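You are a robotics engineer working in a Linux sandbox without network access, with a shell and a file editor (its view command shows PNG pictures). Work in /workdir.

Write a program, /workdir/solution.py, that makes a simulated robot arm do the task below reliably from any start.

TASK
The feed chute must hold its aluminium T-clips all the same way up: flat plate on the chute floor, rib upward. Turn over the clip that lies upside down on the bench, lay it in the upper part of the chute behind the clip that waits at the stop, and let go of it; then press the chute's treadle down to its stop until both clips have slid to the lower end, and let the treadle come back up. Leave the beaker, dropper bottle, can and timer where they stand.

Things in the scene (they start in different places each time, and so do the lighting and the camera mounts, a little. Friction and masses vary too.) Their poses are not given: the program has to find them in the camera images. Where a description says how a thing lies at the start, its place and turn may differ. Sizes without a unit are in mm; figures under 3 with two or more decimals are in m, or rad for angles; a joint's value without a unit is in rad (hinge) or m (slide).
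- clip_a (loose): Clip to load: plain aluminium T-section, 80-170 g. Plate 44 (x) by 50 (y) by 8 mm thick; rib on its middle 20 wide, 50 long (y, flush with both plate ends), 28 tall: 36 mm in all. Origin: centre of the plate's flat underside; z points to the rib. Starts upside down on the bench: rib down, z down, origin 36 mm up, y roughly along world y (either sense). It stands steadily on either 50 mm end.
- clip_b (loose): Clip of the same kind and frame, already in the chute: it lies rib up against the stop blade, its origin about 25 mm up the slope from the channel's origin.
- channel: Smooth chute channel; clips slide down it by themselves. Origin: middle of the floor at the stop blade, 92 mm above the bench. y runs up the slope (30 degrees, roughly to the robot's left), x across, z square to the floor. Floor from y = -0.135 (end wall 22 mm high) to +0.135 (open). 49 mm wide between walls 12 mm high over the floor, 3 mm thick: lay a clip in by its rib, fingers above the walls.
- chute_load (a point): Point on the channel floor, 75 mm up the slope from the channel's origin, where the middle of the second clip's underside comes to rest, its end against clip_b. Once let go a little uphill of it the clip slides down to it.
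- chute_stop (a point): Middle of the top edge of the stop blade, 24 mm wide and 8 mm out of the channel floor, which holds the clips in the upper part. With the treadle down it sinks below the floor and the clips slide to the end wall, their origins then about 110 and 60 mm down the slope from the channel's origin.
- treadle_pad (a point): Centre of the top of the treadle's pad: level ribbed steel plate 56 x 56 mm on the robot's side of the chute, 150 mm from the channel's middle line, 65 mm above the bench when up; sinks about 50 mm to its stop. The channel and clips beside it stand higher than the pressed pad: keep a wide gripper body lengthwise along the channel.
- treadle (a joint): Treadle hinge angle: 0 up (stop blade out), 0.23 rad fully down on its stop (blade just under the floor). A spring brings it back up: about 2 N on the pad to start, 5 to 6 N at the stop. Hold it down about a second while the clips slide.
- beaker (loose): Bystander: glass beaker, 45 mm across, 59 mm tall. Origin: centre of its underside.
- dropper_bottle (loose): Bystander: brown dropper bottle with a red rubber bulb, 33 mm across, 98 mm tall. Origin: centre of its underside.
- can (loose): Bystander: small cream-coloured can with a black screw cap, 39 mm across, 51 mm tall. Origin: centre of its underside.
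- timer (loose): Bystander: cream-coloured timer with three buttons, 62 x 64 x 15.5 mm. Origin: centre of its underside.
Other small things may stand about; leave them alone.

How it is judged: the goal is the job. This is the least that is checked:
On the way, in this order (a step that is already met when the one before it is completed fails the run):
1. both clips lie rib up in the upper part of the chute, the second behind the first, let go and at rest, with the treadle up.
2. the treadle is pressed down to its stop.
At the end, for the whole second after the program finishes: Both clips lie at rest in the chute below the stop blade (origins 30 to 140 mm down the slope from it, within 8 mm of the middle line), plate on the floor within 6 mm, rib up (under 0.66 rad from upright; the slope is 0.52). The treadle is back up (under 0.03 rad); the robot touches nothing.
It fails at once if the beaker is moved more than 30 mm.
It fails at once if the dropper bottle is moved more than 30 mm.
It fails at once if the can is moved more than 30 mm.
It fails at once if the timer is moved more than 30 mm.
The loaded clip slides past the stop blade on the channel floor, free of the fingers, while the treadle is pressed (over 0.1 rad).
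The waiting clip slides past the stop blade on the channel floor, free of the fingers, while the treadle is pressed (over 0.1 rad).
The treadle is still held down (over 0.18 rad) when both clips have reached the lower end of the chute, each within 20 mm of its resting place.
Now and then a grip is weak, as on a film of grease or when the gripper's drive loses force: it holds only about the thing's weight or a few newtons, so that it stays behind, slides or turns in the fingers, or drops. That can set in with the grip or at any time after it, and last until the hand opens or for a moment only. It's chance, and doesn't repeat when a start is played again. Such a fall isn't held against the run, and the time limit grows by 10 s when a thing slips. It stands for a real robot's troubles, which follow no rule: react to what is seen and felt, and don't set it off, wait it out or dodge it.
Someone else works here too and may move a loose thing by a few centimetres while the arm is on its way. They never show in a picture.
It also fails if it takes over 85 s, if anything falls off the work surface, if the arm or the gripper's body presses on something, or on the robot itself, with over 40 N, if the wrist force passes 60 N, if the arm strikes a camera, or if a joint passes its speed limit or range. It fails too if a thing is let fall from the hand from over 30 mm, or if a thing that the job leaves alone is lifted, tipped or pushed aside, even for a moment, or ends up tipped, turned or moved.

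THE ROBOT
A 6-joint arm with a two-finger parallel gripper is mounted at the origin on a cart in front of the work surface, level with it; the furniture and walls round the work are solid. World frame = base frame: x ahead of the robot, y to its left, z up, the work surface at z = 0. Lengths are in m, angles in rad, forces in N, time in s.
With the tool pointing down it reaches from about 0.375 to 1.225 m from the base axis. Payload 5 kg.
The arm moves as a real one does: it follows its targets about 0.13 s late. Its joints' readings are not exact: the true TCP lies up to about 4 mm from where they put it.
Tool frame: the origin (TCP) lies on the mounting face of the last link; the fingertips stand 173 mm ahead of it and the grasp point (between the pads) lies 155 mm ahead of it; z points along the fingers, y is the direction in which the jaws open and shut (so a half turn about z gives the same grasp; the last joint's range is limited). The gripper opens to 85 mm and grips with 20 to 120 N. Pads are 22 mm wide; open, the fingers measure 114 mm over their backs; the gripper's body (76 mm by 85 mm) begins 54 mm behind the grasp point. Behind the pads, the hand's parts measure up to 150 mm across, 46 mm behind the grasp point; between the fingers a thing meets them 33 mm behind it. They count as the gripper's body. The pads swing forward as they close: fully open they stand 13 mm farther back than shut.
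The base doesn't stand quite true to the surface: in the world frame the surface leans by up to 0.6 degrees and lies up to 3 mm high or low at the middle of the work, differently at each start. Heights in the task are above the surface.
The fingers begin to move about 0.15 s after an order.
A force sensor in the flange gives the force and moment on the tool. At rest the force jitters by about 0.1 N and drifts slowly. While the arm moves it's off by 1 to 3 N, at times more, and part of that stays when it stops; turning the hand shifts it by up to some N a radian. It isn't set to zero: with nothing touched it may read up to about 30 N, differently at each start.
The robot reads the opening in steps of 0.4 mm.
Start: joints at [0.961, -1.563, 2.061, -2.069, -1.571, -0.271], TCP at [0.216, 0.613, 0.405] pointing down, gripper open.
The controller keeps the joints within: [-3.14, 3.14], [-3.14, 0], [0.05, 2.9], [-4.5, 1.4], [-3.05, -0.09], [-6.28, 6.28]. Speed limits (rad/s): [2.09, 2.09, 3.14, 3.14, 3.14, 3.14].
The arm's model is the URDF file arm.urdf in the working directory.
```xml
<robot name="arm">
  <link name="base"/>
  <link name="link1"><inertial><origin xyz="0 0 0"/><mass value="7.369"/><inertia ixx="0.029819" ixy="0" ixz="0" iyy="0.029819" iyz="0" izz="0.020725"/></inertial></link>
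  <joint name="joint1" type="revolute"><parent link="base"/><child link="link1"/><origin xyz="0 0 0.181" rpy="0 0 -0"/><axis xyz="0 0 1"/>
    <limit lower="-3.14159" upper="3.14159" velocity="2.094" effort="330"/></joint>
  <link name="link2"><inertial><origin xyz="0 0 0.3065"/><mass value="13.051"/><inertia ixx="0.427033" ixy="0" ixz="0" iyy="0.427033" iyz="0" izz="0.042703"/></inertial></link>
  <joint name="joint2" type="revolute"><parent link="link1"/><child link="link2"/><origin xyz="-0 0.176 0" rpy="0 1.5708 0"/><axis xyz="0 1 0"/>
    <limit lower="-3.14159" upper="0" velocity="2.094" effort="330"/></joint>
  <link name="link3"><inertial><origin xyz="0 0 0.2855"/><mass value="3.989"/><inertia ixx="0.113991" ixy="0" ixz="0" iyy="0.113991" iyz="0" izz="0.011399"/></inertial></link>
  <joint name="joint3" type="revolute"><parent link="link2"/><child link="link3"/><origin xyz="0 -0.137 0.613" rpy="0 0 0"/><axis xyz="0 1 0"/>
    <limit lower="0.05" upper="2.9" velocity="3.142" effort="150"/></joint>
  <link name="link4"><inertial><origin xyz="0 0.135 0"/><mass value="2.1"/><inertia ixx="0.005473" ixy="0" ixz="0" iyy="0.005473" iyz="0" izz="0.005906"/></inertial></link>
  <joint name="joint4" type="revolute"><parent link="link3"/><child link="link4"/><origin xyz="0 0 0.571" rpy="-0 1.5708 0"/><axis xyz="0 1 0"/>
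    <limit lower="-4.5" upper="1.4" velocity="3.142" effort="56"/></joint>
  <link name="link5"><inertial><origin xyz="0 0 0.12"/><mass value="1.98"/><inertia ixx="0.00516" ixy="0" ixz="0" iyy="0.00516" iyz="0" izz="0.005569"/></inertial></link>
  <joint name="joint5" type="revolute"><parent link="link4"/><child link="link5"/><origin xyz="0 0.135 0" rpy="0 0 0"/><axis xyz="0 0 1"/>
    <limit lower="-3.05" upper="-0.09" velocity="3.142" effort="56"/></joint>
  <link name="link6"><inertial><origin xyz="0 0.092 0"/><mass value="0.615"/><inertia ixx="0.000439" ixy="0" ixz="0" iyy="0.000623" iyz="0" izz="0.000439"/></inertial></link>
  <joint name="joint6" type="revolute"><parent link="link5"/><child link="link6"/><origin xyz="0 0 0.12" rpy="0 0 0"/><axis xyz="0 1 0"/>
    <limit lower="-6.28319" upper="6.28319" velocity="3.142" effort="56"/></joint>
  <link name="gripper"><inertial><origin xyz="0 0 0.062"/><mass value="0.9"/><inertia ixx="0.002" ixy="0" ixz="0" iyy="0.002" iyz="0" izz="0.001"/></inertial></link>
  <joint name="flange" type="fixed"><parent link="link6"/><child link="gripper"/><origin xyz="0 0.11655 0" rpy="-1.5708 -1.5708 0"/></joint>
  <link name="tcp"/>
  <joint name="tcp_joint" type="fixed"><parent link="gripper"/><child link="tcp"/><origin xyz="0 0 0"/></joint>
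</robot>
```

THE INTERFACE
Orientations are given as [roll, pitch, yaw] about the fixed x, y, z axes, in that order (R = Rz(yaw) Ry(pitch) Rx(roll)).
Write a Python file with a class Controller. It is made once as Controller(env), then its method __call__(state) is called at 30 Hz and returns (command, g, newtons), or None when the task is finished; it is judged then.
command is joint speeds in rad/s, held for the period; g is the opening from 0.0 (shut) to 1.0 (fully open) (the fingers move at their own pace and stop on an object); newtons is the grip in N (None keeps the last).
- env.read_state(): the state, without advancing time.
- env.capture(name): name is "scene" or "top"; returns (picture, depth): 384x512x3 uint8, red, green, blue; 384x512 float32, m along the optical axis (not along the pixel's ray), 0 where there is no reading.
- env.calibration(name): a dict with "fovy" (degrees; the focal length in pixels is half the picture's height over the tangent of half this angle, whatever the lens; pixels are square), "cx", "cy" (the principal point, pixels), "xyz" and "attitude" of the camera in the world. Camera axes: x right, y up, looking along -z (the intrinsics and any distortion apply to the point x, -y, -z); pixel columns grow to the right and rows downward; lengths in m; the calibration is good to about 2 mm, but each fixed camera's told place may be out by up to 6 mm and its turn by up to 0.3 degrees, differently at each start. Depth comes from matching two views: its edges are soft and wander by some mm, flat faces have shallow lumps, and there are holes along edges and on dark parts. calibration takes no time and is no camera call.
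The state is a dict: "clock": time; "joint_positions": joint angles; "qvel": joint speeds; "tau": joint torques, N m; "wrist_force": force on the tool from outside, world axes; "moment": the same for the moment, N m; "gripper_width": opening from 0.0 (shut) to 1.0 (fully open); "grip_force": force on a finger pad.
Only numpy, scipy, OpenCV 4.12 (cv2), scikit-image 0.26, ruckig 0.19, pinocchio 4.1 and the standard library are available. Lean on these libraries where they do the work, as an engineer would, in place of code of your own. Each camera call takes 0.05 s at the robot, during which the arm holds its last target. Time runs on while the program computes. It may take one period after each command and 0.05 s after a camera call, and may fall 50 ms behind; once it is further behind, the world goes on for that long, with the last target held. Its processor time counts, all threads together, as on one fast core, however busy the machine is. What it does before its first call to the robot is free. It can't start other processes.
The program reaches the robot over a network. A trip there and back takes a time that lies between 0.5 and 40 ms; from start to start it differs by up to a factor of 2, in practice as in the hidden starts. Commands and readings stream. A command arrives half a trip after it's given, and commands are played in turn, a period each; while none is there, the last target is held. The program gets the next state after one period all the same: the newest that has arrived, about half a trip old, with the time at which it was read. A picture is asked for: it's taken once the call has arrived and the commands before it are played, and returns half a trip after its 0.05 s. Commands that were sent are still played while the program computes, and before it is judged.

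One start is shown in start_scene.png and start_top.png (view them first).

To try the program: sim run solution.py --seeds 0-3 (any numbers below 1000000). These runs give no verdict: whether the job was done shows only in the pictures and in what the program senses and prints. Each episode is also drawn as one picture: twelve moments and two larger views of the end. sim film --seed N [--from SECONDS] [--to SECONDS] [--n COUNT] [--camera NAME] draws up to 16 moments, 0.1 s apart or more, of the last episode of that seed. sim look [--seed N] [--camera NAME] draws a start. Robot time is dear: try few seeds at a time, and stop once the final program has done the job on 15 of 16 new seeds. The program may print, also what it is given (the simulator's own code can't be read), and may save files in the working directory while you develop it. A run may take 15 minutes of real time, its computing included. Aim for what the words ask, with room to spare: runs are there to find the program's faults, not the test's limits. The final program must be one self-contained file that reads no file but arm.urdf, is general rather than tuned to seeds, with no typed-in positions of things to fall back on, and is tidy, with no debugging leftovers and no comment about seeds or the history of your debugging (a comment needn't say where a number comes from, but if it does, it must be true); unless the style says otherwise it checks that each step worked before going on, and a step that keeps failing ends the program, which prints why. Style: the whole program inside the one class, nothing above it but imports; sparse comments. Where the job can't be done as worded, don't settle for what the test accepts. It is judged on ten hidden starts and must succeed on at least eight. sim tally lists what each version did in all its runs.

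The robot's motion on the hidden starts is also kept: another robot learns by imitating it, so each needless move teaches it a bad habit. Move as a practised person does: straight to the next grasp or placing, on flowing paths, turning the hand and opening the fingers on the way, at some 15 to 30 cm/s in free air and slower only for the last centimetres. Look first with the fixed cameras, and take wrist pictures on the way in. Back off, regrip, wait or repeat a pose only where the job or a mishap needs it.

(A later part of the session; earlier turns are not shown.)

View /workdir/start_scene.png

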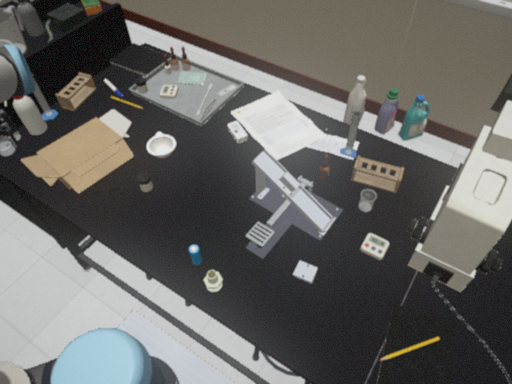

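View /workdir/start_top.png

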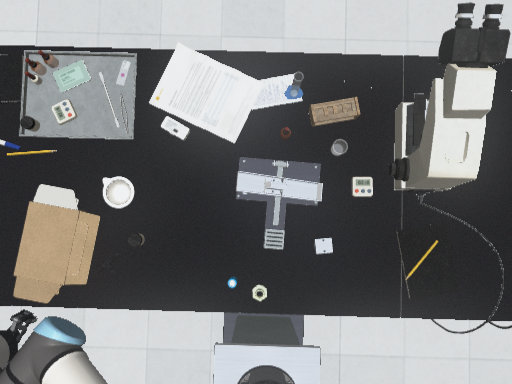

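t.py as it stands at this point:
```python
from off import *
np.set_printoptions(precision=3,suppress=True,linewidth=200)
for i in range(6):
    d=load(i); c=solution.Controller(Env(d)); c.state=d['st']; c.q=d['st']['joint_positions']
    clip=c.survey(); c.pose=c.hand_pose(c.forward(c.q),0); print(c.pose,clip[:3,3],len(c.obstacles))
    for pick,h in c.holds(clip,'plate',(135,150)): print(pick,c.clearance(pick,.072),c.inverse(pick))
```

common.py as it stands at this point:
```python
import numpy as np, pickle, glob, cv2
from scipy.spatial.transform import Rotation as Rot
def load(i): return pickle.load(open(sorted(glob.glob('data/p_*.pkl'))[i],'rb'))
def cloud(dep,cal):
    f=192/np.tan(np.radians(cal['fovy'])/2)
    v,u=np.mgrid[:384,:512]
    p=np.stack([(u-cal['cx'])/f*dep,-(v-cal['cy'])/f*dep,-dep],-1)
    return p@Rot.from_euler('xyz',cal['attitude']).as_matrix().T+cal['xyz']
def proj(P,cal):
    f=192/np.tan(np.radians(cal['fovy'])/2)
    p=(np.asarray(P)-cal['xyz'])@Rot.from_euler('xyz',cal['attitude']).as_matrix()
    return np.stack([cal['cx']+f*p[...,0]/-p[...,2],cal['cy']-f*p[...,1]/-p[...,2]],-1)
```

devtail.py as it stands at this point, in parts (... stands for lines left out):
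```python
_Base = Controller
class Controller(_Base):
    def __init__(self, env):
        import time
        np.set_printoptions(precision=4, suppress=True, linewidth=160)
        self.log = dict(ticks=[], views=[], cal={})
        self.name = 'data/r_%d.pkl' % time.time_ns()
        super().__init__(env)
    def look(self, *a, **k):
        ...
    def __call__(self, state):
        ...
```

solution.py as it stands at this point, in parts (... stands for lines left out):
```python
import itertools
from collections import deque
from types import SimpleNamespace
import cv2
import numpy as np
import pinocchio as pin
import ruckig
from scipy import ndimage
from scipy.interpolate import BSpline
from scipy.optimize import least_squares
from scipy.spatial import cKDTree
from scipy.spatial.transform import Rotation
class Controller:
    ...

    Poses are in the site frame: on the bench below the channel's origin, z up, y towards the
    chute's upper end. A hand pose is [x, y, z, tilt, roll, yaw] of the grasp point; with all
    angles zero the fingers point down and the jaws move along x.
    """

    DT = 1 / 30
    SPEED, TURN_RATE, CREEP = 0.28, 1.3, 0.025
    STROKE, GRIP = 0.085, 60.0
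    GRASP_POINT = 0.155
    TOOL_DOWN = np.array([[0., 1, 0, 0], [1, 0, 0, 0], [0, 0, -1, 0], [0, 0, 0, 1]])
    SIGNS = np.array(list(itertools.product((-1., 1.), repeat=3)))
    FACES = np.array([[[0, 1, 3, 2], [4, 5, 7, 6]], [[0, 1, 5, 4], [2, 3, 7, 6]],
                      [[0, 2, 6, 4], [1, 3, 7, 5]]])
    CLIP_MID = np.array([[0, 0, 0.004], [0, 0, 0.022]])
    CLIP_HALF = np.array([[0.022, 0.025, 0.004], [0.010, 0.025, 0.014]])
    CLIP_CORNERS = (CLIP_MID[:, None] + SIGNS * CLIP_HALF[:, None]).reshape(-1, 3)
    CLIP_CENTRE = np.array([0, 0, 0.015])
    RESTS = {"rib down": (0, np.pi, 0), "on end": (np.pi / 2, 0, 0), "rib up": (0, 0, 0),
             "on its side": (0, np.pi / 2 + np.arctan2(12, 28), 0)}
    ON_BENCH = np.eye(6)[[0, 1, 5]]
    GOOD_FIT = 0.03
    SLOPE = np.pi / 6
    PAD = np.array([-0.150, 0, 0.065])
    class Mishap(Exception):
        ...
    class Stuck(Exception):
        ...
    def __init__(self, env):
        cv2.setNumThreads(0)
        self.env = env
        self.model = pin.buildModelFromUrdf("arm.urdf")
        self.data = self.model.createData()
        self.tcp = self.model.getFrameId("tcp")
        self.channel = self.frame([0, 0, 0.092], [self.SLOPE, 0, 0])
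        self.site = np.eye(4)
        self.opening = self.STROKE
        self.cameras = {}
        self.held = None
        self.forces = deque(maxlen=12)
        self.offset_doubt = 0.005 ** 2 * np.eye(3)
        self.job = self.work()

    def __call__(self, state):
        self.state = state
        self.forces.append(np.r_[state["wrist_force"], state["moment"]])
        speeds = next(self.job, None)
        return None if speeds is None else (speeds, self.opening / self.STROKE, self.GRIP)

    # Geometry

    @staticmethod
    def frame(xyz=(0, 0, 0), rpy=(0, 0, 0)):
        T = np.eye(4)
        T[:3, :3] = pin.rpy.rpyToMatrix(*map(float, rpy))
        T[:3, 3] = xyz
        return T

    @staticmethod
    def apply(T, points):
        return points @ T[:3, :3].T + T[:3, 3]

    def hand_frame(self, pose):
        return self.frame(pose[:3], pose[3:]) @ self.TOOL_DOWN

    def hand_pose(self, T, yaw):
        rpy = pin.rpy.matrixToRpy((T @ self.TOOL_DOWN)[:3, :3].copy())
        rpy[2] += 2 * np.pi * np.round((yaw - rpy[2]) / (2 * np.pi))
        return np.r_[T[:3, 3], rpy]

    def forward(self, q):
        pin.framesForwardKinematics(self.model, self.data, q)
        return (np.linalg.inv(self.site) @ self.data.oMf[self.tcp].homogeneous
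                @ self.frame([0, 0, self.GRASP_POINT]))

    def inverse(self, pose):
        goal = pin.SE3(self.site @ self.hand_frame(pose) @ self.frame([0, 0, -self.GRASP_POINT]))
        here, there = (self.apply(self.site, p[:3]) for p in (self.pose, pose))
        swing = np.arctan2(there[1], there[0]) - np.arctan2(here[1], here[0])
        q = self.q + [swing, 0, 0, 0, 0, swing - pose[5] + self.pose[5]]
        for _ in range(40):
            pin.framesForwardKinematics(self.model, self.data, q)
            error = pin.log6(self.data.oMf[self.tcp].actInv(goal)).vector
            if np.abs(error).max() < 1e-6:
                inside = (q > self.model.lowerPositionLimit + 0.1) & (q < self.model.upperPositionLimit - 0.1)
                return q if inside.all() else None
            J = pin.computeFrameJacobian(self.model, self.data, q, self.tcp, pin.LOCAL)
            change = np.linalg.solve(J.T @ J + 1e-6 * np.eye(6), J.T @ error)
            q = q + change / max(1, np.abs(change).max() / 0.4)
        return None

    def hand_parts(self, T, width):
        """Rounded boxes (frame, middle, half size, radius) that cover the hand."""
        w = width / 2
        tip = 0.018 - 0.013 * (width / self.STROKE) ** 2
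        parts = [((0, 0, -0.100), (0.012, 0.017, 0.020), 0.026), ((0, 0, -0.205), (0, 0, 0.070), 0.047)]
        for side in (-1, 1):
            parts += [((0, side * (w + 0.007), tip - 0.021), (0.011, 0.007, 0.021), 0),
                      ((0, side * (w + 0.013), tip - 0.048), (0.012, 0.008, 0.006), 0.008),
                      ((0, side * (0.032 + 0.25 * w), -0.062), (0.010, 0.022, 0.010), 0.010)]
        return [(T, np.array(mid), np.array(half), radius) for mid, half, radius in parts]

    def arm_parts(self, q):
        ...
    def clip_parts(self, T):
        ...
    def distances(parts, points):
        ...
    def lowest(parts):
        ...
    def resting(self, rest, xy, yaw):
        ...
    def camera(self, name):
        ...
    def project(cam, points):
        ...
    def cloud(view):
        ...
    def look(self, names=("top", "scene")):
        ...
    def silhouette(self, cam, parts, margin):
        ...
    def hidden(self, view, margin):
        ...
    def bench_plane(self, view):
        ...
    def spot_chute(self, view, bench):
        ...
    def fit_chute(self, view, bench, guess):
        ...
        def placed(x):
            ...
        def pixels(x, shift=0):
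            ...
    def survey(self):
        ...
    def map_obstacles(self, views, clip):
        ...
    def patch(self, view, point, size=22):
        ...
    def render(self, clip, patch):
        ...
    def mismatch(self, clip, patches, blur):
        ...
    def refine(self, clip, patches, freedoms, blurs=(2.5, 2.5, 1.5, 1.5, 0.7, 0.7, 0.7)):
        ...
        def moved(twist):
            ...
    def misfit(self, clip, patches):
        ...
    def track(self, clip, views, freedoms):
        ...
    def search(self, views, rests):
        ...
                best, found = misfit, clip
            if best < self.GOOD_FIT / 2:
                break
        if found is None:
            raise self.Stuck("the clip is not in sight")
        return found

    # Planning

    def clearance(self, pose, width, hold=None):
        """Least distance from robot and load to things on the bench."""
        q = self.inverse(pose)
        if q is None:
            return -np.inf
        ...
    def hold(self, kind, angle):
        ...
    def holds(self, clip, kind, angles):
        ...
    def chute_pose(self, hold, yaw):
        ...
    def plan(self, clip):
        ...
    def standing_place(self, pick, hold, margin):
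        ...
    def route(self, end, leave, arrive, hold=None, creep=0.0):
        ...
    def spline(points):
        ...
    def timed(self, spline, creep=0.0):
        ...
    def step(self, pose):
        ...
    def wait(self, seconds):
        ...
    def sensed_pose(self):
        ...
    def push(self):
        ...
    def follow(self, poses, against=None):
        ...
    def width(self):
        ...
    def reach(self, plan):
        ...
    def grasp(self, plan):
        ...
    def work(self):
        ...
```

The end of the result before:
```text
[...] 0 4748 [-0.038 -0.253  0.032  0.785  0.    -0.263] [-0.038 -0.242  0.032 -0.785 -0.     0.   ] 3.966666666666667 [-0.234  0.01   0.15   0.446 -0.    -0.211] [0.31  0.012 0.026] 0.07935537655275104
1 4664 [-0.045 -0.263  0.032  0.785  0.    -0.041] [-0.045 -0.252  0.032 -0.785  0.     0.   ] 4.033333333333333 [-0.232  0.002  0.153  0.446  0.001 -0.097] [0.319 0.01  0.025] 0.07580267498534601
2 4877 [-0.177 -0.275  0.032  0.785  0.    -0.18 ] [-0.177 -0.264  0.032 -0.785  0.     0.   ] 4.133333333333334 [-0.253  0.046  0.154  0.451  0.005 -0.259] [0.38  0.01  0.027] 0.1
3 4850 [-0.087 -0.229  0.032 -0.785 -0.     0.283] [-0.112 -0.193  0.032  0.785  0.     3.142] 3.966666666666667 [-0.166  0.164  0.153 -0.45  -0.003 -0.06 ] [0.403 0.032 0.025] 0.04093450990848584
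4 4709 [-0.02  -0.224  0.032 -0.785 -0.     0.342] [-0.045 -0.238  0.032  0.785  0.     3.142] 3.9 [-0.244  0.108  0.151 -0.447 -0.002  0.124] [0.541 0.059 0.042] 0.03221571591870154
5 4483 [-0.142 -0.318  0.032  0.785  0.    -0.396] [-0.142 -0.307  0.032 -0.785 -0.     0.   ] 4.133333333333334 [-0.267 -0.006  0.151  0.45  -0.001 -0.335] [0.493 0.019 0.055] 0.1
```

```bash
cd /workdir; OMP_NUM_THREADS=1 python3 t.py | sed -n 16,25p; cat solution.py devtail.py > dev.py; sim run dev.py --seeds 2
```

```text
[-0.254  0.628  0.25  -0.    -0.007 -0.519] [-0.085 -0.236  0.036] 4850
[-0.087 -0.229  0.032 -0.785 -0.     0.283] 0.04093450990848584 [-0.461 -1.065  2.597 -3.769 -2.012 -2.651]
[-0.083 -0.243  0.032  0.785 -0.     0.283] -0.04273656519267654 [-0.79  -1.137  2.005 -1.672 -1.35  -2.911]
[-0.087 -0.229  0.032 -0.524 -0.     0.283] 0.05654975361279898 [-0.536 -1.254  2.563 -3.324 -1.846 -2.633]
[-0.083 -0.243  0.032  0.524 -0.     0.283] 0.008360858980774377 [-0.763 -1.243  2.126 -1.949 -1.403 -2.839]
[-0.521  0.487  0.244  0.002 -0.004 -0.165] [-0.018 -0.23   0.036] 4709
[-0.02  -0.224  0.032 -0.785 -0.     0.342] 0.03221571591870154 [-0.29  -1.119  2.427 -3.293 -2.259 -2.181]
[-0.016 -0.237  0.032  0.785 -0.     0.342] -0.03869860134227922 [-0.787 -1.16   2.033 -1.758 -1.153 -2.676]
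[-0.02  -0.224  0.032 -0.524 -0.     0.342] 0.0497302600782443 [-0.383 -1.246  2.408 -3.023 -2.013 -2.189]
[-0.016 -0.237  0.032  0.524 -0.     0.342] 0.008166389570807828 [-0.738 -1.247  2.127 -2.022 -1.26  -2.544]
seed 2: stopped at 12.57 s: the force at the wrist passed 60 N (12.57 s, 0.36 s of it while the program computed)
  peaks (forces smoothed over 0.04 s; joint_speed as a share of its limit): {'wrist_N': 61.4, 'joint_speed': 0.46}; upsets: ['clip_a was moved 19 mm at 3.1 s']
  printed:
    [-0.0454 -0.2635  0.032   0.7854  0.     -0.0479] [-0.0454 -0.2525  0.032  -0.7854  0.      0.    ]
    second look 0.004184489943420446 [ 0.0174 -0.0065  0.    ]
    width 0.039220433255269326
    held 0.03952904631561582 [-0.0001 -0.0145 -0.0003]
    touched True [ 0.0004 -0.0112  0.0004  1.5708 -0.0008 -0.0481]
    stood 0.2740401907956766 [-0.0025  0.0186  0.    ]
    width 0.0
    held 0.34278500615779484 [-0.0004  0.      0.0301]
    touched False [ 0.004  -0.     -0.0077]
seed 2 drawn, picture: /workdir/pics/film_7_2.png
1 run
```

View /workdir/pics/film_7_2.png

```bash
cd /workdir; ls data
```

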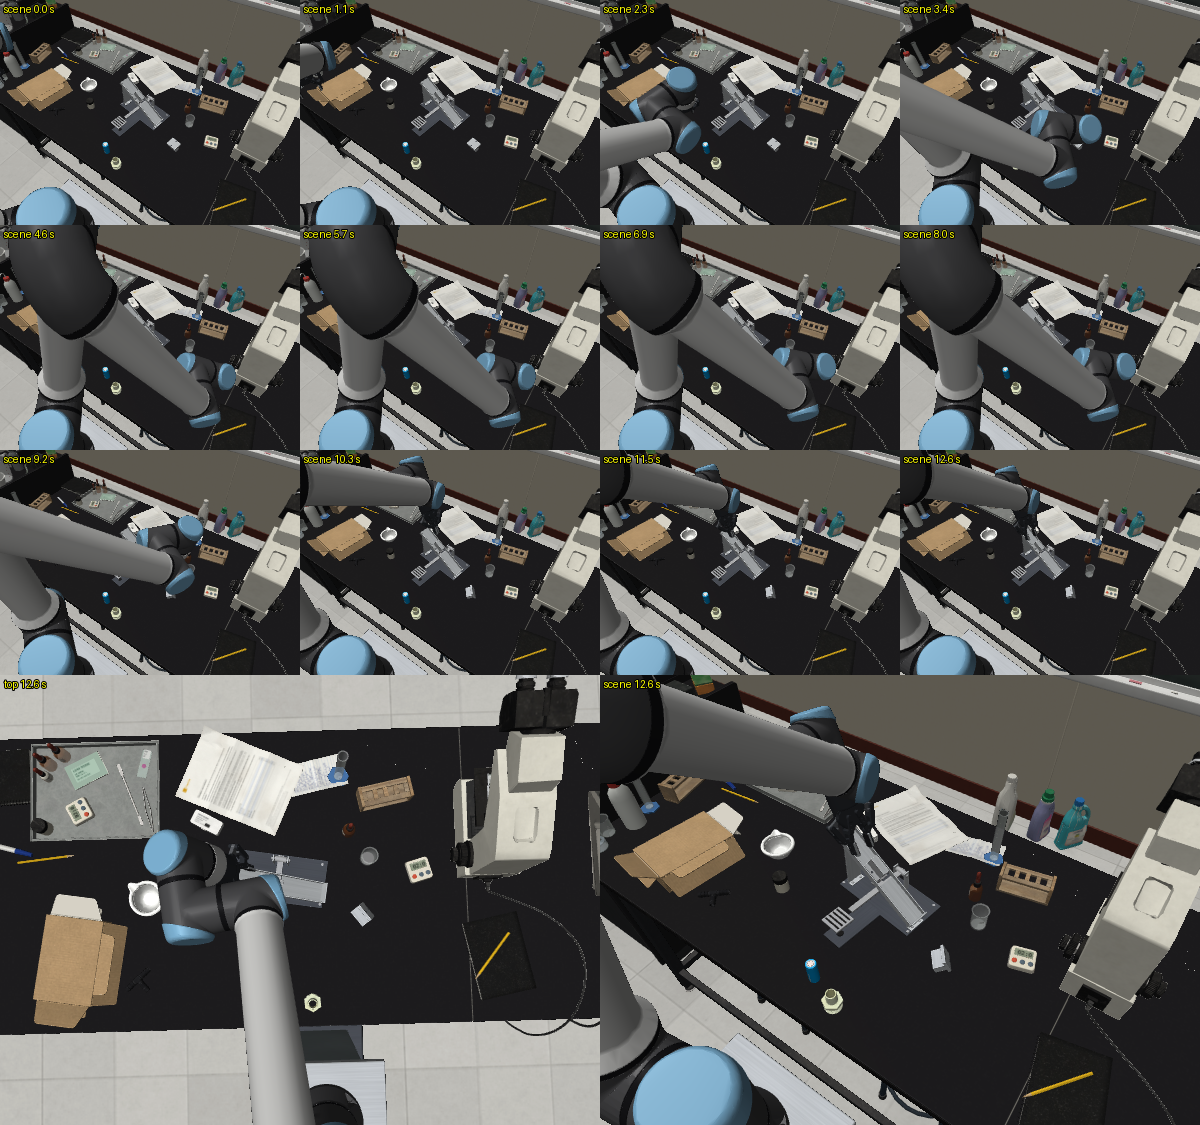

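```text
p_1799217197574867832.pkl
p_1799217198823425638.pkl
p_1799217199482689930.pkl
p_1799217199999161513.pkl
p_1799217210257732874.pkl
p_1799217210967348571.pkl
```

```bash
cd /workdir; python3 - <<'E'
s=open('solution.py').read()
a=s.index("    def hand_frame(self, pose):"); b=s.index("    def hand_parts(")
s=s[:a]+'''    @staticmethod
    def shifted(T, shift):
        T = T.copy()
        T[:3, 3] += shift
        return T

    @staticmethod
    def turn(a, b):
        return pin.log3(b[:3, :3] @ a[:3, :3].T)

    def forward(self, q):
        pin.framesForwardKinematics(self.model, self.data, q)
        return (np.linalg.inv(self.site) @ self.data.oMf[self.tcp].homogeneous
                @ self.frame([0, 0, self.GRASP_POINT]))

    def inverse(self, hand):
        goal = pin.SE3(self.site @ hand @ self.frame([0, 0, -self.GRASP_POINT]))
        here, there = (self.site @ self.hand)[:2, 3], (self.site @ hand)[:2, 3]
        swing = np.arctan2(there[1], there[0]) - np.arctan2(here[1], here[0])
        q = self.q + [swing, 0, 0, 0, 0, swing]
        for _ in range(40):
            pin.framesForwardKinematics(self.model, self.data, q)
            error = pin.log6(self.data.oMf[self.tcp].actInv(goal)).vector
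            if np.abs(error).max() < 1e-6:
                inside = (q > self.model.lowerPositionLimit + 0.1) & (q < self.model.upperPositionLimit - 0.1)
                return q if inside.all() else None
            J = pin.computeFrameJacobian(self.model, self.data, q, self.tcp, pin.LOCAL)
            change = np.linalg.solve(J.T @ J + 1e-6 * np.eye(6), J.T @ error)
            q = q + change / max(1, np.abs(change).max() / 0.4)
        return None

'''+s[b:]
s=s[:s.index("    # Planning")]+'''    def align(self, rows, misses, noise):
        """Kalman update of the site's place, so that cameras and joint readings agree."""
        rows, misses = np.atleast_2d(rows), np.atleast_1d(misses)
        spread = np.linalg.inv(rows @ self.site_doubt @ rows.T + noise ** 2 * np.eye(len(rows)))
        if misses @ spread @ misses > 16:
            return
        gain = self.site_doubt @ rows.T @ spread
        self.site_doubt -= gain @ rows @ self.site_doubt
        self.site = self.site @ self.frame(gain @ misses)
        self.hand = self.shifted(self.hand, -gain @ misses)

    # Planning

    def clearance(self, hand, width, hold=None):
        """Least distance from the robot and its load to the things on the bench."""
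        q = self.inverse(hand)
        if q is None:
            return -np.inf
        parts = self.hand_parts(hand, width) + self.arm_parts(q)[2:]
        if hold is not None:
            parts += self.clip_parts(hand @ np.linalg.inv(hold))
        points = self.obstacles[np.sum((self.obstacles - hand[:3, 3] + 0.15 * hand[:3, 2]) ** 2, 1) < 0.35 ** 2]
        gap = 0.1
        for part in parts:
            low = self.lowest([part])
            gap = min(gap, self.distances([part], points[points[:, 2] > low - 0.04]).min(initial=0.1))
        return gap

    def hold(self, kind, lean):
        """The hand in the clip's frame; lean is its angle from the rib's side towards an end."""
        s, c = np.sin(lean), np.cos(lean)
        if kind == "rib":
            return self.frame([0, 0.010 * s, 0.018 + 0.018 * c + 0.011 * abs(s)], [-lean, 0, 0]) @ self.TOOL_DOWN
        return self.frame([0, 0.007 * np.sign(s), 0.004], [-lean, 0, 0]) @ self.TOOL_DOWN

    def holds(self, clip, kind, leans):
        """The holds that can be taken from above, with the lesser turn of the wrist."""
        for lean, side in itertools.product(np.radians(leans), (1, -1)):
            hold = self.hold(kind, side * lean)
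            if (clip @ hold)[:3, 1] @ self.hand[:3, 1] < 0:
                hold = hold @ self.HALF_TURN
            if (clip @ hold)[2, 2] < -0.4 and abs((clip @ hold)[2, 1]) < 0.5:
                yield hold

    def plan(self, clip):
        """The next pick and place: into the chute if the rib is in reach, else on to an end."""
        for margin in (0.025, 0.015, 0.008):
            for hold in self.holds(clip, "rib", (55, 63, 45, 30, 0)):
                if self.clearance(clip @ hold, 0.06) > margin:
                    return SimpleNamespace(clip=clip, hold=hold, width=0.020, gape=0.060, final=True)
            for hold in sorted(self.holds(clip, "plate", (135, 143, 150)), key=lambda h: (clip @ h)[1, 2] < 0):
                if self.clearance(clip @ hold, 0.072) > margin:
                    goal = self.standing_place(clip, hold, max(margin, 0.02))
                    if goal is not None:
                        return SimpleNamespace(clip=clip, hold=hold, width=0.044, gape=0.072, final=False, goal=goal)
        raise self.Stuck("no way to take the clip without touching something else")

    def standing_place(self, clip, hold, margin):
        """The handiest spot where the clip can be stood on end and taken again by its rib."""
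        pick = clip @ hold
        grid = 0.025 * np.mgrid[-8:9, -8:9].reshape(2, -1).T
        spots = clip[:2, 3] + grid
        world = self.apply(self.site, np.c_[spots, np.zeros(len(spots))])
        cost = np.linalg.norm(grid, axis=1) + 0.7 * np.linalg.norm(spots, axis=1)
        free = cKDTree(self.obstacles[:, :2]).query(spots)[0] > 0.05 + margin
        free &= (world[:, 0] > 0.4) & (np.linalg.norm(world, axis=1) < 0.9)
        end = np.sign(hold[1, 3])
        # A half spin tells nothing of the camera's error along the fingers, unless the jaws also turn.
        heading = np.arctan(pick[1, 1] / pick[0, 1])
        yaws = [0] if pick[1, 2] > 0 or abs(heading) > 0.45 else [heading - 0.45, heading + 0.45]
        for spot in spots[free][np.argsort(cost[free])][:60]:
            for yaw in sorted(yaws, key=abs):
                goal = self.resting("on end", spot, yaw) @ (np.eye(4) if end > 0 else self.HALF_TURN)
                again = self.hold("rib", end * np.radians(55))
                if all(self.clearance(goal @ h, 0.06) > margin for h in (hold, again)):
                    return goal
        return None

    def chute_place(self, hold):
        goals = [self.channel @ self.frame([0, 0.085, 0]) @ turn for turn in (np.eye(4), self.HALF_TURN)]
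        return min(goals, key=lambda goal: np.linalg.norm(self.turn(self.hand, goal @ hold))
                   + 10 * ((goal @ hold)[2, 2] > -0.6))

    def route(self, end, leave, arrive, hold=None, creep=0.0):
        """The lowest flowing path to end that keeps clear of the things on the bench."""
        turn = self.turn(self.hand, end)
        angle = np.linalg.norm(turn)
        if angle > 2.6 and turn @ self.hand[:3, 2] * self.q[5] > 0:
            turn *= 1 - 2 * np.pi / angle
        start, stop = np.r_[self.hand[:3, 3], 0, 0, 0], np.r_[end[:3, 3], turn]
        first, last = start + np.r_[leave, 0, 0, 0], stop + np.r_[arrive, 0, 0, 0]
        width = max(self.opening, self.width())
        wanted = min(0.03, *(self.clearance(hand, width, hold) - 0.003 for hand in self.hands([first, last])))
        count = 3 + int((np.linalg.norm((last - first)[:3]) + 0.15 * angle) / 0.05)
        for rise in (0, 0.02, 0.04, 0.07, 0.1, 0.15, 0.2):
            between = [first + share * (last - first) + [0, 0, rise, 0, 0, 0] for share in (0.3, 0.7)]
            spline = self.spline([start, (start + first) / 2, first, *between, last, (last + stop) / 2, stop])
            samples = self.hands(spline(np.linspace(1.8 / 6, 4.2 / 6, count)))
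            if all(self.clearance(hand, width, hold) >= wanted for hand in samples):
                return self.timed(spline, creep)
        raise self.Stuck("no clear path")

    def arc(self, end, bulge=0.0, creep=0.0):
        """A short path that needs no search."""
        start, stop = np.r_[self.hand[:3, 3], 0, 0, 0], np.r_[end[:3, 3], self.turn(self.hand, end)]
        return self.timed(self.spline([start, (start + stop) / 2 + [0, 0, 2 * bulge, 0, 0, 0], stop]), creep)

    @staticmethod
    def spline(points):
        return BSpline(np.r_[0, 0, np.linspace(0, 1, len(points) - 1), 1, 1], np.array(points), 2)

    def hands(self, points):
        """Hand frames from rows of position and turn away from the present attitude."""
        points = np.array(points)
        hands = np.tile(np.eye(4), (len(points), 1, 1))
        hands[:, :3, :3] = Rotation.from_rotvec(points[:, 3:]).as_matrix() @ self.hand[:3, :3]
        hands[:, :3, 3] = points[:, :3]
        return hands

    def timed(self, spline, creep):
        """Hand frames a period apart, slowing towards the end and creeping over the last stretch."""
        u = np.linspace(0, 1, 400)
        steps = np.diff(spline(u), axis=0)
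        travel = np.linalg.norm(steps[:, :3], axis=1)
        spin = np.abs(steps[:, 3:] @ self.hand[:3, 2])
        tilt = np.linalg.norm(np.cross(steps[:, 3:], self.hand[:3, 2]), axis=1)
        left = np.cumsum((travel + 0.1 * (tilt + spin))[::-1])[::-1]
        speed = np.minimum(self.SPEED, (self.CREEP if creep else 0.08) + 5 * np.maximum(left - creep, 0))
        heading = steps[:, :3] / (travel[:, None] + 1e-9)
        bend = ndimage.gaussian_filter1d(np.linalg.norm(np.gradient(heading, axis=0), axis=1) * travel, 8)
        takes = (travel / speed) ** 2 + (tilt / self.TILT_RATE) ** 2 + (spin / self.SPIN_RATE) ** 2 + bend / 1.2
        clock = np.r_[0, np.cumsum(np.sqrt(takes) + 1e-6)]
        limits = ruckig.InputParameter(1)
        limits.target_position = [clock[-1]]
        limits.max_velocity, limits.max_acceleration, limits.max_jerk = [1], [4], [25]
        profile = ruckig.Trajectory(1)
        ruckig.Ruckig(1).calculate(limits, profile)
        times = np.minimum(np.arange(1, profile.duration / self.DT + 1) * self.DT, profile.duration)
        return self.hands(spline(np.interp([profile.at_time(t)[0][0] for t in times], clock, u)))

    # Moving

    def step(self, hand):
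        q = self.inverse(hand)
        if q is None:
            raise self.Stuck("the hand can't reach its next pose")
        speeds = (q - self.q) / self.DT
        speeds /= max(1, np.max(np.abs(speeds) / self.model.velocityLimit) / 0.8)
        self.q = self.q + speeds * self.DT
        self.hand = hand
        return speeds

    def wait(self, seconds):
        for _ in range(round(seconds / self.DT)):
            yield self.step(self.hand)

    def sensed(self):
        return self.forward(self.state["joint_positions"])

    def width(self):
        return self.state["gripper_width"] * self.STROKE

    def push(self):
        """Force and moment that came on in the last moments, in site axes."""
        change = self.forces[-1] - np.median(list(self.forces)[:5], 0)
        return change.reshape(2, 3) @ self.site[:3, :3]

    def follow(self, path, surface=None):
        """Plays the path; on meeting a surface with the given normal, stops and returns the push."""
        for hand in path:
            yield self.step(hand)
            push = self.push()
            near = np.linalg.norm(hand[:3, 3] - path[-1, :3, 3]) < 0.04 and np.linalg.norm(self.turn(hand, path[-1])) < 0.1
            if surface is not None and near and push[0] @ surface > 4:
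                yield self.step(self.sensed())
                return push
            if np.linalg.norm(push[0]) > 25:
                yield self.step(self.sensed())
                raise self.Mishap("the hand bumped into something")
            if self.held and self.width() < self.held - 0.008:
                self.held = None
                raise self.Mishap("the clip slipped out of the fingers")
        return None

    # The job

    def reach(self, plan, last):
        """Brings the fingers round the clip, aiming afresh from a picture taken on the way in."""
        pick = plan.clip @ plan.hold
        if last:
            path = self.arc(pick, 0.006)
            cut = int(0.6 * len(path))
        else:
            self.opening = plan.gape
            path = self.route(pick, np.zeros(3), -0.07 * pick[:3, 2])
            cut = np.argmax(np.linalg.norm(path[:, :3, 3] - pick[:3, 3], axis=1) < 0.06)
        yield from self.follow(path[:cut])
        views = self.look(["top"])
        clip, misfit = self.track(plan.clip, views, self.ON_BENCH)
        print("way in", misfit, clip[:3, 3] - plan.clip[:3, 3])
        if misfit > self.GOOD_FIT:
            raise self.Mishap("the clip is no longer where it was")
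        before = self.hand
        if last:
            first, second = self.forward(last.picked), self.forward(last.placed)
            spots = [self.apply(np.linalg.inv(hand) @ c, self.CLIP_CENTRE) for hand, c in ((first, last.clip), (second, clip))]
            self.align((first - second)[:3, [0, 2]].T, (spots[1] - spots[0])[[0, 2]], 0.001)
            print("aligned", spots[1] - spots[0], self.hand[:3, 3] - before[:3, 3])
        plan.clip = clip
        shift, turn = (clip @ plan.hold - pick)[:3, 3], self.turn(pick, clip @ plan.hold)
        jump = (self.hand - before)[:3, 3]
        path = path[cut:]
        for hand, share in zip(path, np.sin(np.pi / 2 * np.minimum(np.linspace(0.1, 1.4, len(path)), 1)) ** 2):
            hand[:3, 3] += jump + share * (shift - jump)
            hand[:3, :3] = pin.exp3(share * turn) @ hand[:3, :3]
        yield from self.follow(path)

    def grasp(self, plan):
        self.opening = 0.0
        for _ in range(45):
            yield self.step(self.hand)
            if self.state["grip_force"] > 20:
                break
        yield from self.wait(0.07)
        views = self.look()
        clip, misfit = self.track(plan.clip, views[:1], self.ON_BENCH)
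        print("held", self.width(), misfit, clip[:3, 3] - plan.clip[:3, 3])
        if abs(self.width() - plan.width) > 0.003:
            raise self.Mishap("the fingers didn't close squarely on the clip")
        self.held = plan.width
        plan.picked = self.state["joint_positions"]
        if misfit < self.GOOD_FIT:
            plan.clip, hand = clip, self.sensed()
            self.align(hand[:3, 1], hand[:3, 1] @ (hand[:3, 3] - self.apply(clip, self.CLIP_CENTRE)), 0.0006)
            print("aligned", hand[:3, 3] - self.sensed()[:3, 3], np.sqrt(np.diag(self.site_doubt)))
        spot = (np.linalg.inv(plan.clip) @ self.sensed())[:3, 3]
        print("hold", spot - plan.hold[:3, 3], self.turn(plan.clip @ plan.hold, self.sensed()))
        plan.hold[1:3, 3] = spot[1:]

    def carry(self, plan):
        if plan.final:
            plan.goal, normal, early = self.chute_place(plan.hold), self.channel[:3, 2], 0.016
        else:
            normal, early = self.UP, 0.012
        place = plan.goal @ plan.hold
        path = self.route(self.shifted(place, -0.012 * normal), 0.03 * self.UP, (0.04 + early) * normal,
                          plan.hold, 0.012 + early)
        push = yield from self.follow(path, normal)
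        height = (self.sensed() - place)[:3, 3] @ normal
        print("touched", push, height)
        yield from self.wait(0.1)
        self.look()
        if plan.final and abs(height) > 0.005:
            raise self.Stuck("wall")
        plan.placed = self.state["joint_positions"]
        self.held = None
        self.opening = 0.027 if plan.final else 0.062
        yield from self.wait(0.3)

    def work(self):
        self.q = np.array(self.state["joint_positions"])
        clip = self.survey()
        self.hand = self.forward(self.q)
        last = None
        while not (last and last.final):
            plan = self.plan(clip)
            yield from self.reach(plan, last)
            yield from self.grasp(plan)
            yield from self.carry(plan)
            last, clip = plan, plan.goal
        above = self.frame(self.PAD + [0, 0, 0.03], [0, 0, np.pi / 2]) @ self.TOOL_DOWN
        path = self.route(above, -0.04 * self.hand[:3, 2], 0.03 * self.UP)
        yield from self.follow(path[:20])
        self.opening = 0
        yield from self.follow(path[20:])
        self.look()
        push = yield from self.follow(self.arc(self.shifted(above, -0.07 * self.UP), 0, 0.02), self.UP)
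        print("touched", push, self.sensed()[:3, 3])
        yield from self.wait(1.0)
        self.look()
        yield from self.follow(self.arc(self.shifted(above, 0.02 * self.UP)))
        self.look()
'''
s=s.replace("SPEED, TURN_RATE, CREEP = 0.28, 1.3, 0.025","SPEED, CREEP, TILT_RATE, SPIN_RATE = 0.28, 0.025, 1.3, 2.1")
s=s.replace("    SIGNS =","    HALF_TURN = np.diag([-1., -1, 1, 1])\n    UP = np.array([0., 0, 1])\n    SIGNS =").replace("offset_doubt","site_doubt")
open('solution.py','w').write(s)
E
cat > devtail.py <<'E'

_Base = Controller
class Controller(_Base):
    def __init__(self, env):
        import time
        np.set_printoptions(precision=4, suppress=True, linewidth=160)
        self.name = 'data/r_%d.pkl' % time.time_ns()
        self.file = open(self.name, 'wb')
        print(self.name)
        super().__init__(env)
    def put(self, kind, item):
        import pickle
        pickle.dump((kind, item), self.file); self.file.flush()
    def look(self, *a, **k):
        if not hasattr(self, 'hand'):
            self.put('cal', {n: self.env.calibration(n) for n in ('top', 'scene')})
        views = super().look(*a, **k)
        self.put('views', [dict(name=v.cam.name, grey=v.grey.astype(np.uint8), depth=v.depth, state=v.state, site=self.site.copy()) for v in views])
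        return views
    def __call__(self, state):
        import time, traceback
        t = time.process_time()
        try:
            out = super().__call__(state)
        except Exception:
            print(traceback.format_exc()); out = None
        self.put('tick', dict(state, q_cmd=self.q.copy(), hand=getattr(self, 'hand', np.eye(4)).copy(), site=self.site.copy(), opening=self.opening, cpu=time.process_time() - t))
        return out
E
cat > lg.py <<'E'
from common import *
import solution, sys, os
from types import SimpleNamespace
np.set_printoptions(precision=4,suppress=True,linewidth=200)
def read(name):
    if not os.path.exists(str(name)): name=sorted(glob.glob('data/r_*'))[int(name)]
    f=open(name,'rb'); L={'tick':[],'views':[],'cal':[]}
    while True:
        try: k,v=pickle.load(f)
        except Exception: break
        L.setdefault(k,[]).append(v)
    return L
class Env:
    def __init__(s,L): s.L=L; s.k=0
    def calibration(s,n): return s.L['cal'][0][n]
    def capture(s,n):
        s.v=[v for v in s.L['views'][s.k] if v['name']==n][0]; return np.dstack([s.v['grey']]*3),s.v['depth']
    def read_state(s): return s.v['state']
def replay(L):
    c=solution.Controller(Env(L)); c.state=L['tick'][0]; c.q=c.state['joint_positions']; clip=c.survey(); c.hand=c.forward(c.q); return c,clip
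def views(c,k):
    c.env.k=k; c.site=c.env.L['views'][k][0]['site']; return c.look([v['name'] for v in c.env.L['views'][k]])
def plot(series,t,name,W=1800,H=170):
    img=np.full((H*len(series),W,3),255,np.uint8); cols=[(0,0,255),(0,160,0),(255,0,0),(0,0,0),(200,0,200),(0,160,200)]
    for i,(lab,Y) in enumerate(series.items()):
        Y=np.array(Y).reshape(len(t),-1); lo,hi=Y.min(),Y.max()+1e-9
        for s in np.arange(np.ceil(t[0]),t[-1]): x=int((s-t[0])/(t[-1]-t[0])*W); cv2.line(img,(x,i*H),(x,i*H+H),(220,220,220)); cv2.putText(img,'%d'%s,(x,i*H+H-3),0,.4,(0,0,0))
        for j in range(Y.shape[1]): cv2.polylines(img,[np.c_[(t-t[0])/(t[-1]-t[0])*W,i*H+H-10-(Y[:,j]-lo)/(hi-lo)*(H-25)].astype(np.int32)],False,cols[j],1,cv2.LINE_AA)
        cv2.putText(img,'%s %.3f..%.3f'%(lab,lo,hi),(5,i*H+14),0,.5,(0,0,0)); cv2.line(img,(0,i*H),(W,i*H),(0,0,0))
    cv2.imwrite(name,img)
if __name__=='__main__':
    L=read(sys.argv[1]); c,clip=replay(L); T=L['tick']; t=np.array([k['clock'] for k in T]); g=lambda n:np.array([k[n] for k in T])
    P=np.array([c.forward(q)[:3,3] for q in g('joint_positions')]); Pc=np.array([c.forward(q)[:3,3] for q in g('q_cmd')])
    sp=np.r_[0,np.linalg.norm(np.diff(P,axis=0),axis=1)/np.maximum(np.diff(t),1e-3)]
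    plot({'F':g('wrist_force')-g('wrist_force')[0],'M':g('moment')-g('moment')[0],'pos':P,'speed':sp,'qvel':g('qvel'),'width':np.c_[g('gripper_width')*.085,g('opening')],'grip':g('grip_force'),'dt,cpu':np.c_[np.r_[np.diff(t),0],g('cpu')].clip(0,.4)},t,'pics/plot.png')
    tiles=[]
    for k in range(1,len(L['views'])):
        for v in views(c,k):
            h=c.forward(v.state['joint_positions']); p=h[:3,3] if abs(h[0,3]+.15)>.02 or abs(h[1,3])>.03 else np.array([0,0,.1]); u,w=np.clip(c.project(v.cam,p).astype(int)-45,0,[422,294])
            a=cv2.cvtColor(cv2.resize((255*(v.grey[w:w+90,u:u+90]/255)**.7).astype(np.uint8),None,fx=4,fy=4,interpolation=cv2.INTER_CUBIC),cv2.COLOR_GRAY2BGR)
            m=cv2.resize(v.seen[w:w+90,u:u+90].astype(np.uint8),None,fx=4,fy=4,interpolation=0); a[cv2.morphologyEx(m,cv2.MORPH_GRADIENT,np.ones((2,2)))>0]=(0,0,255)
            cv2.putText(a,'%d %s %.1f'%(k,v.cam.name,v.state['clock']),(3,15),0,.5,(0,255,255)); tiles.append(a)
    while len(tiles)%5: tiles.append(0*tiles[0])
    cv2.imwrite('pics/views.png',np.vstack([np.hstack(tiles[i:i+5]) for i in range(0,len(tiles),5)]))
E
cat solution.py devtail.py > dev.py; sim run dev.py --seeds 0; python3 lg.py -1
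```

```text
seed 0: ran (10.15 s, 0.28 s of it while the program computed)
  peaks (forces smoothed over 0.04 s; joint_speed as a share of its limit): {'wrist_N': 34.62, 'joint_speed': 0.5}
  printed:
    data/r_1799218361270644291.pkl
    way in 0.008098680056785134 [-0.0006  0.0001  0.    ]
    held 0.042753805620608896 0.0012372704281327965 [-0.0015  0.0016  0.    ]
    aligned [ 0.0021 -0.0006  0.    ] [0.0014 0.0048 0.005 ]
    hold [ 0.0002  0.0011 -0.0002] [-0.     -0.0005  0.0245]
    touched [[-6.3849  4.5769 31.9404]
     [-5.3009  1.9454 -1.3528]] 0.0010394731500597484
    way in inf [0. 0. 0.]
    Traceback (most recent call last):
      File "/workdir/dev.py", line 726, in __call__
        out = super().__call__(state)
      File "/workdir/dev.py", line 69, in __call__
        speeds = next(self.job, None)
      File "/workdir/dev.py", line 687, in work
        yield from self.reach(plan, last)
      File "/workdir/dev.py", line 622, in reach
        raise self.Mishap("the clip is no longer where it was")
    program.Controller.Mishap: the clip is no longer where it was
seed 0 drawn, picture: /workdir/pics/film_8_0.png
1 run
```

View /workdir/pics/views.png

View /workdir/pics/plot.png

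View /workdir/pics/film_8_0.png

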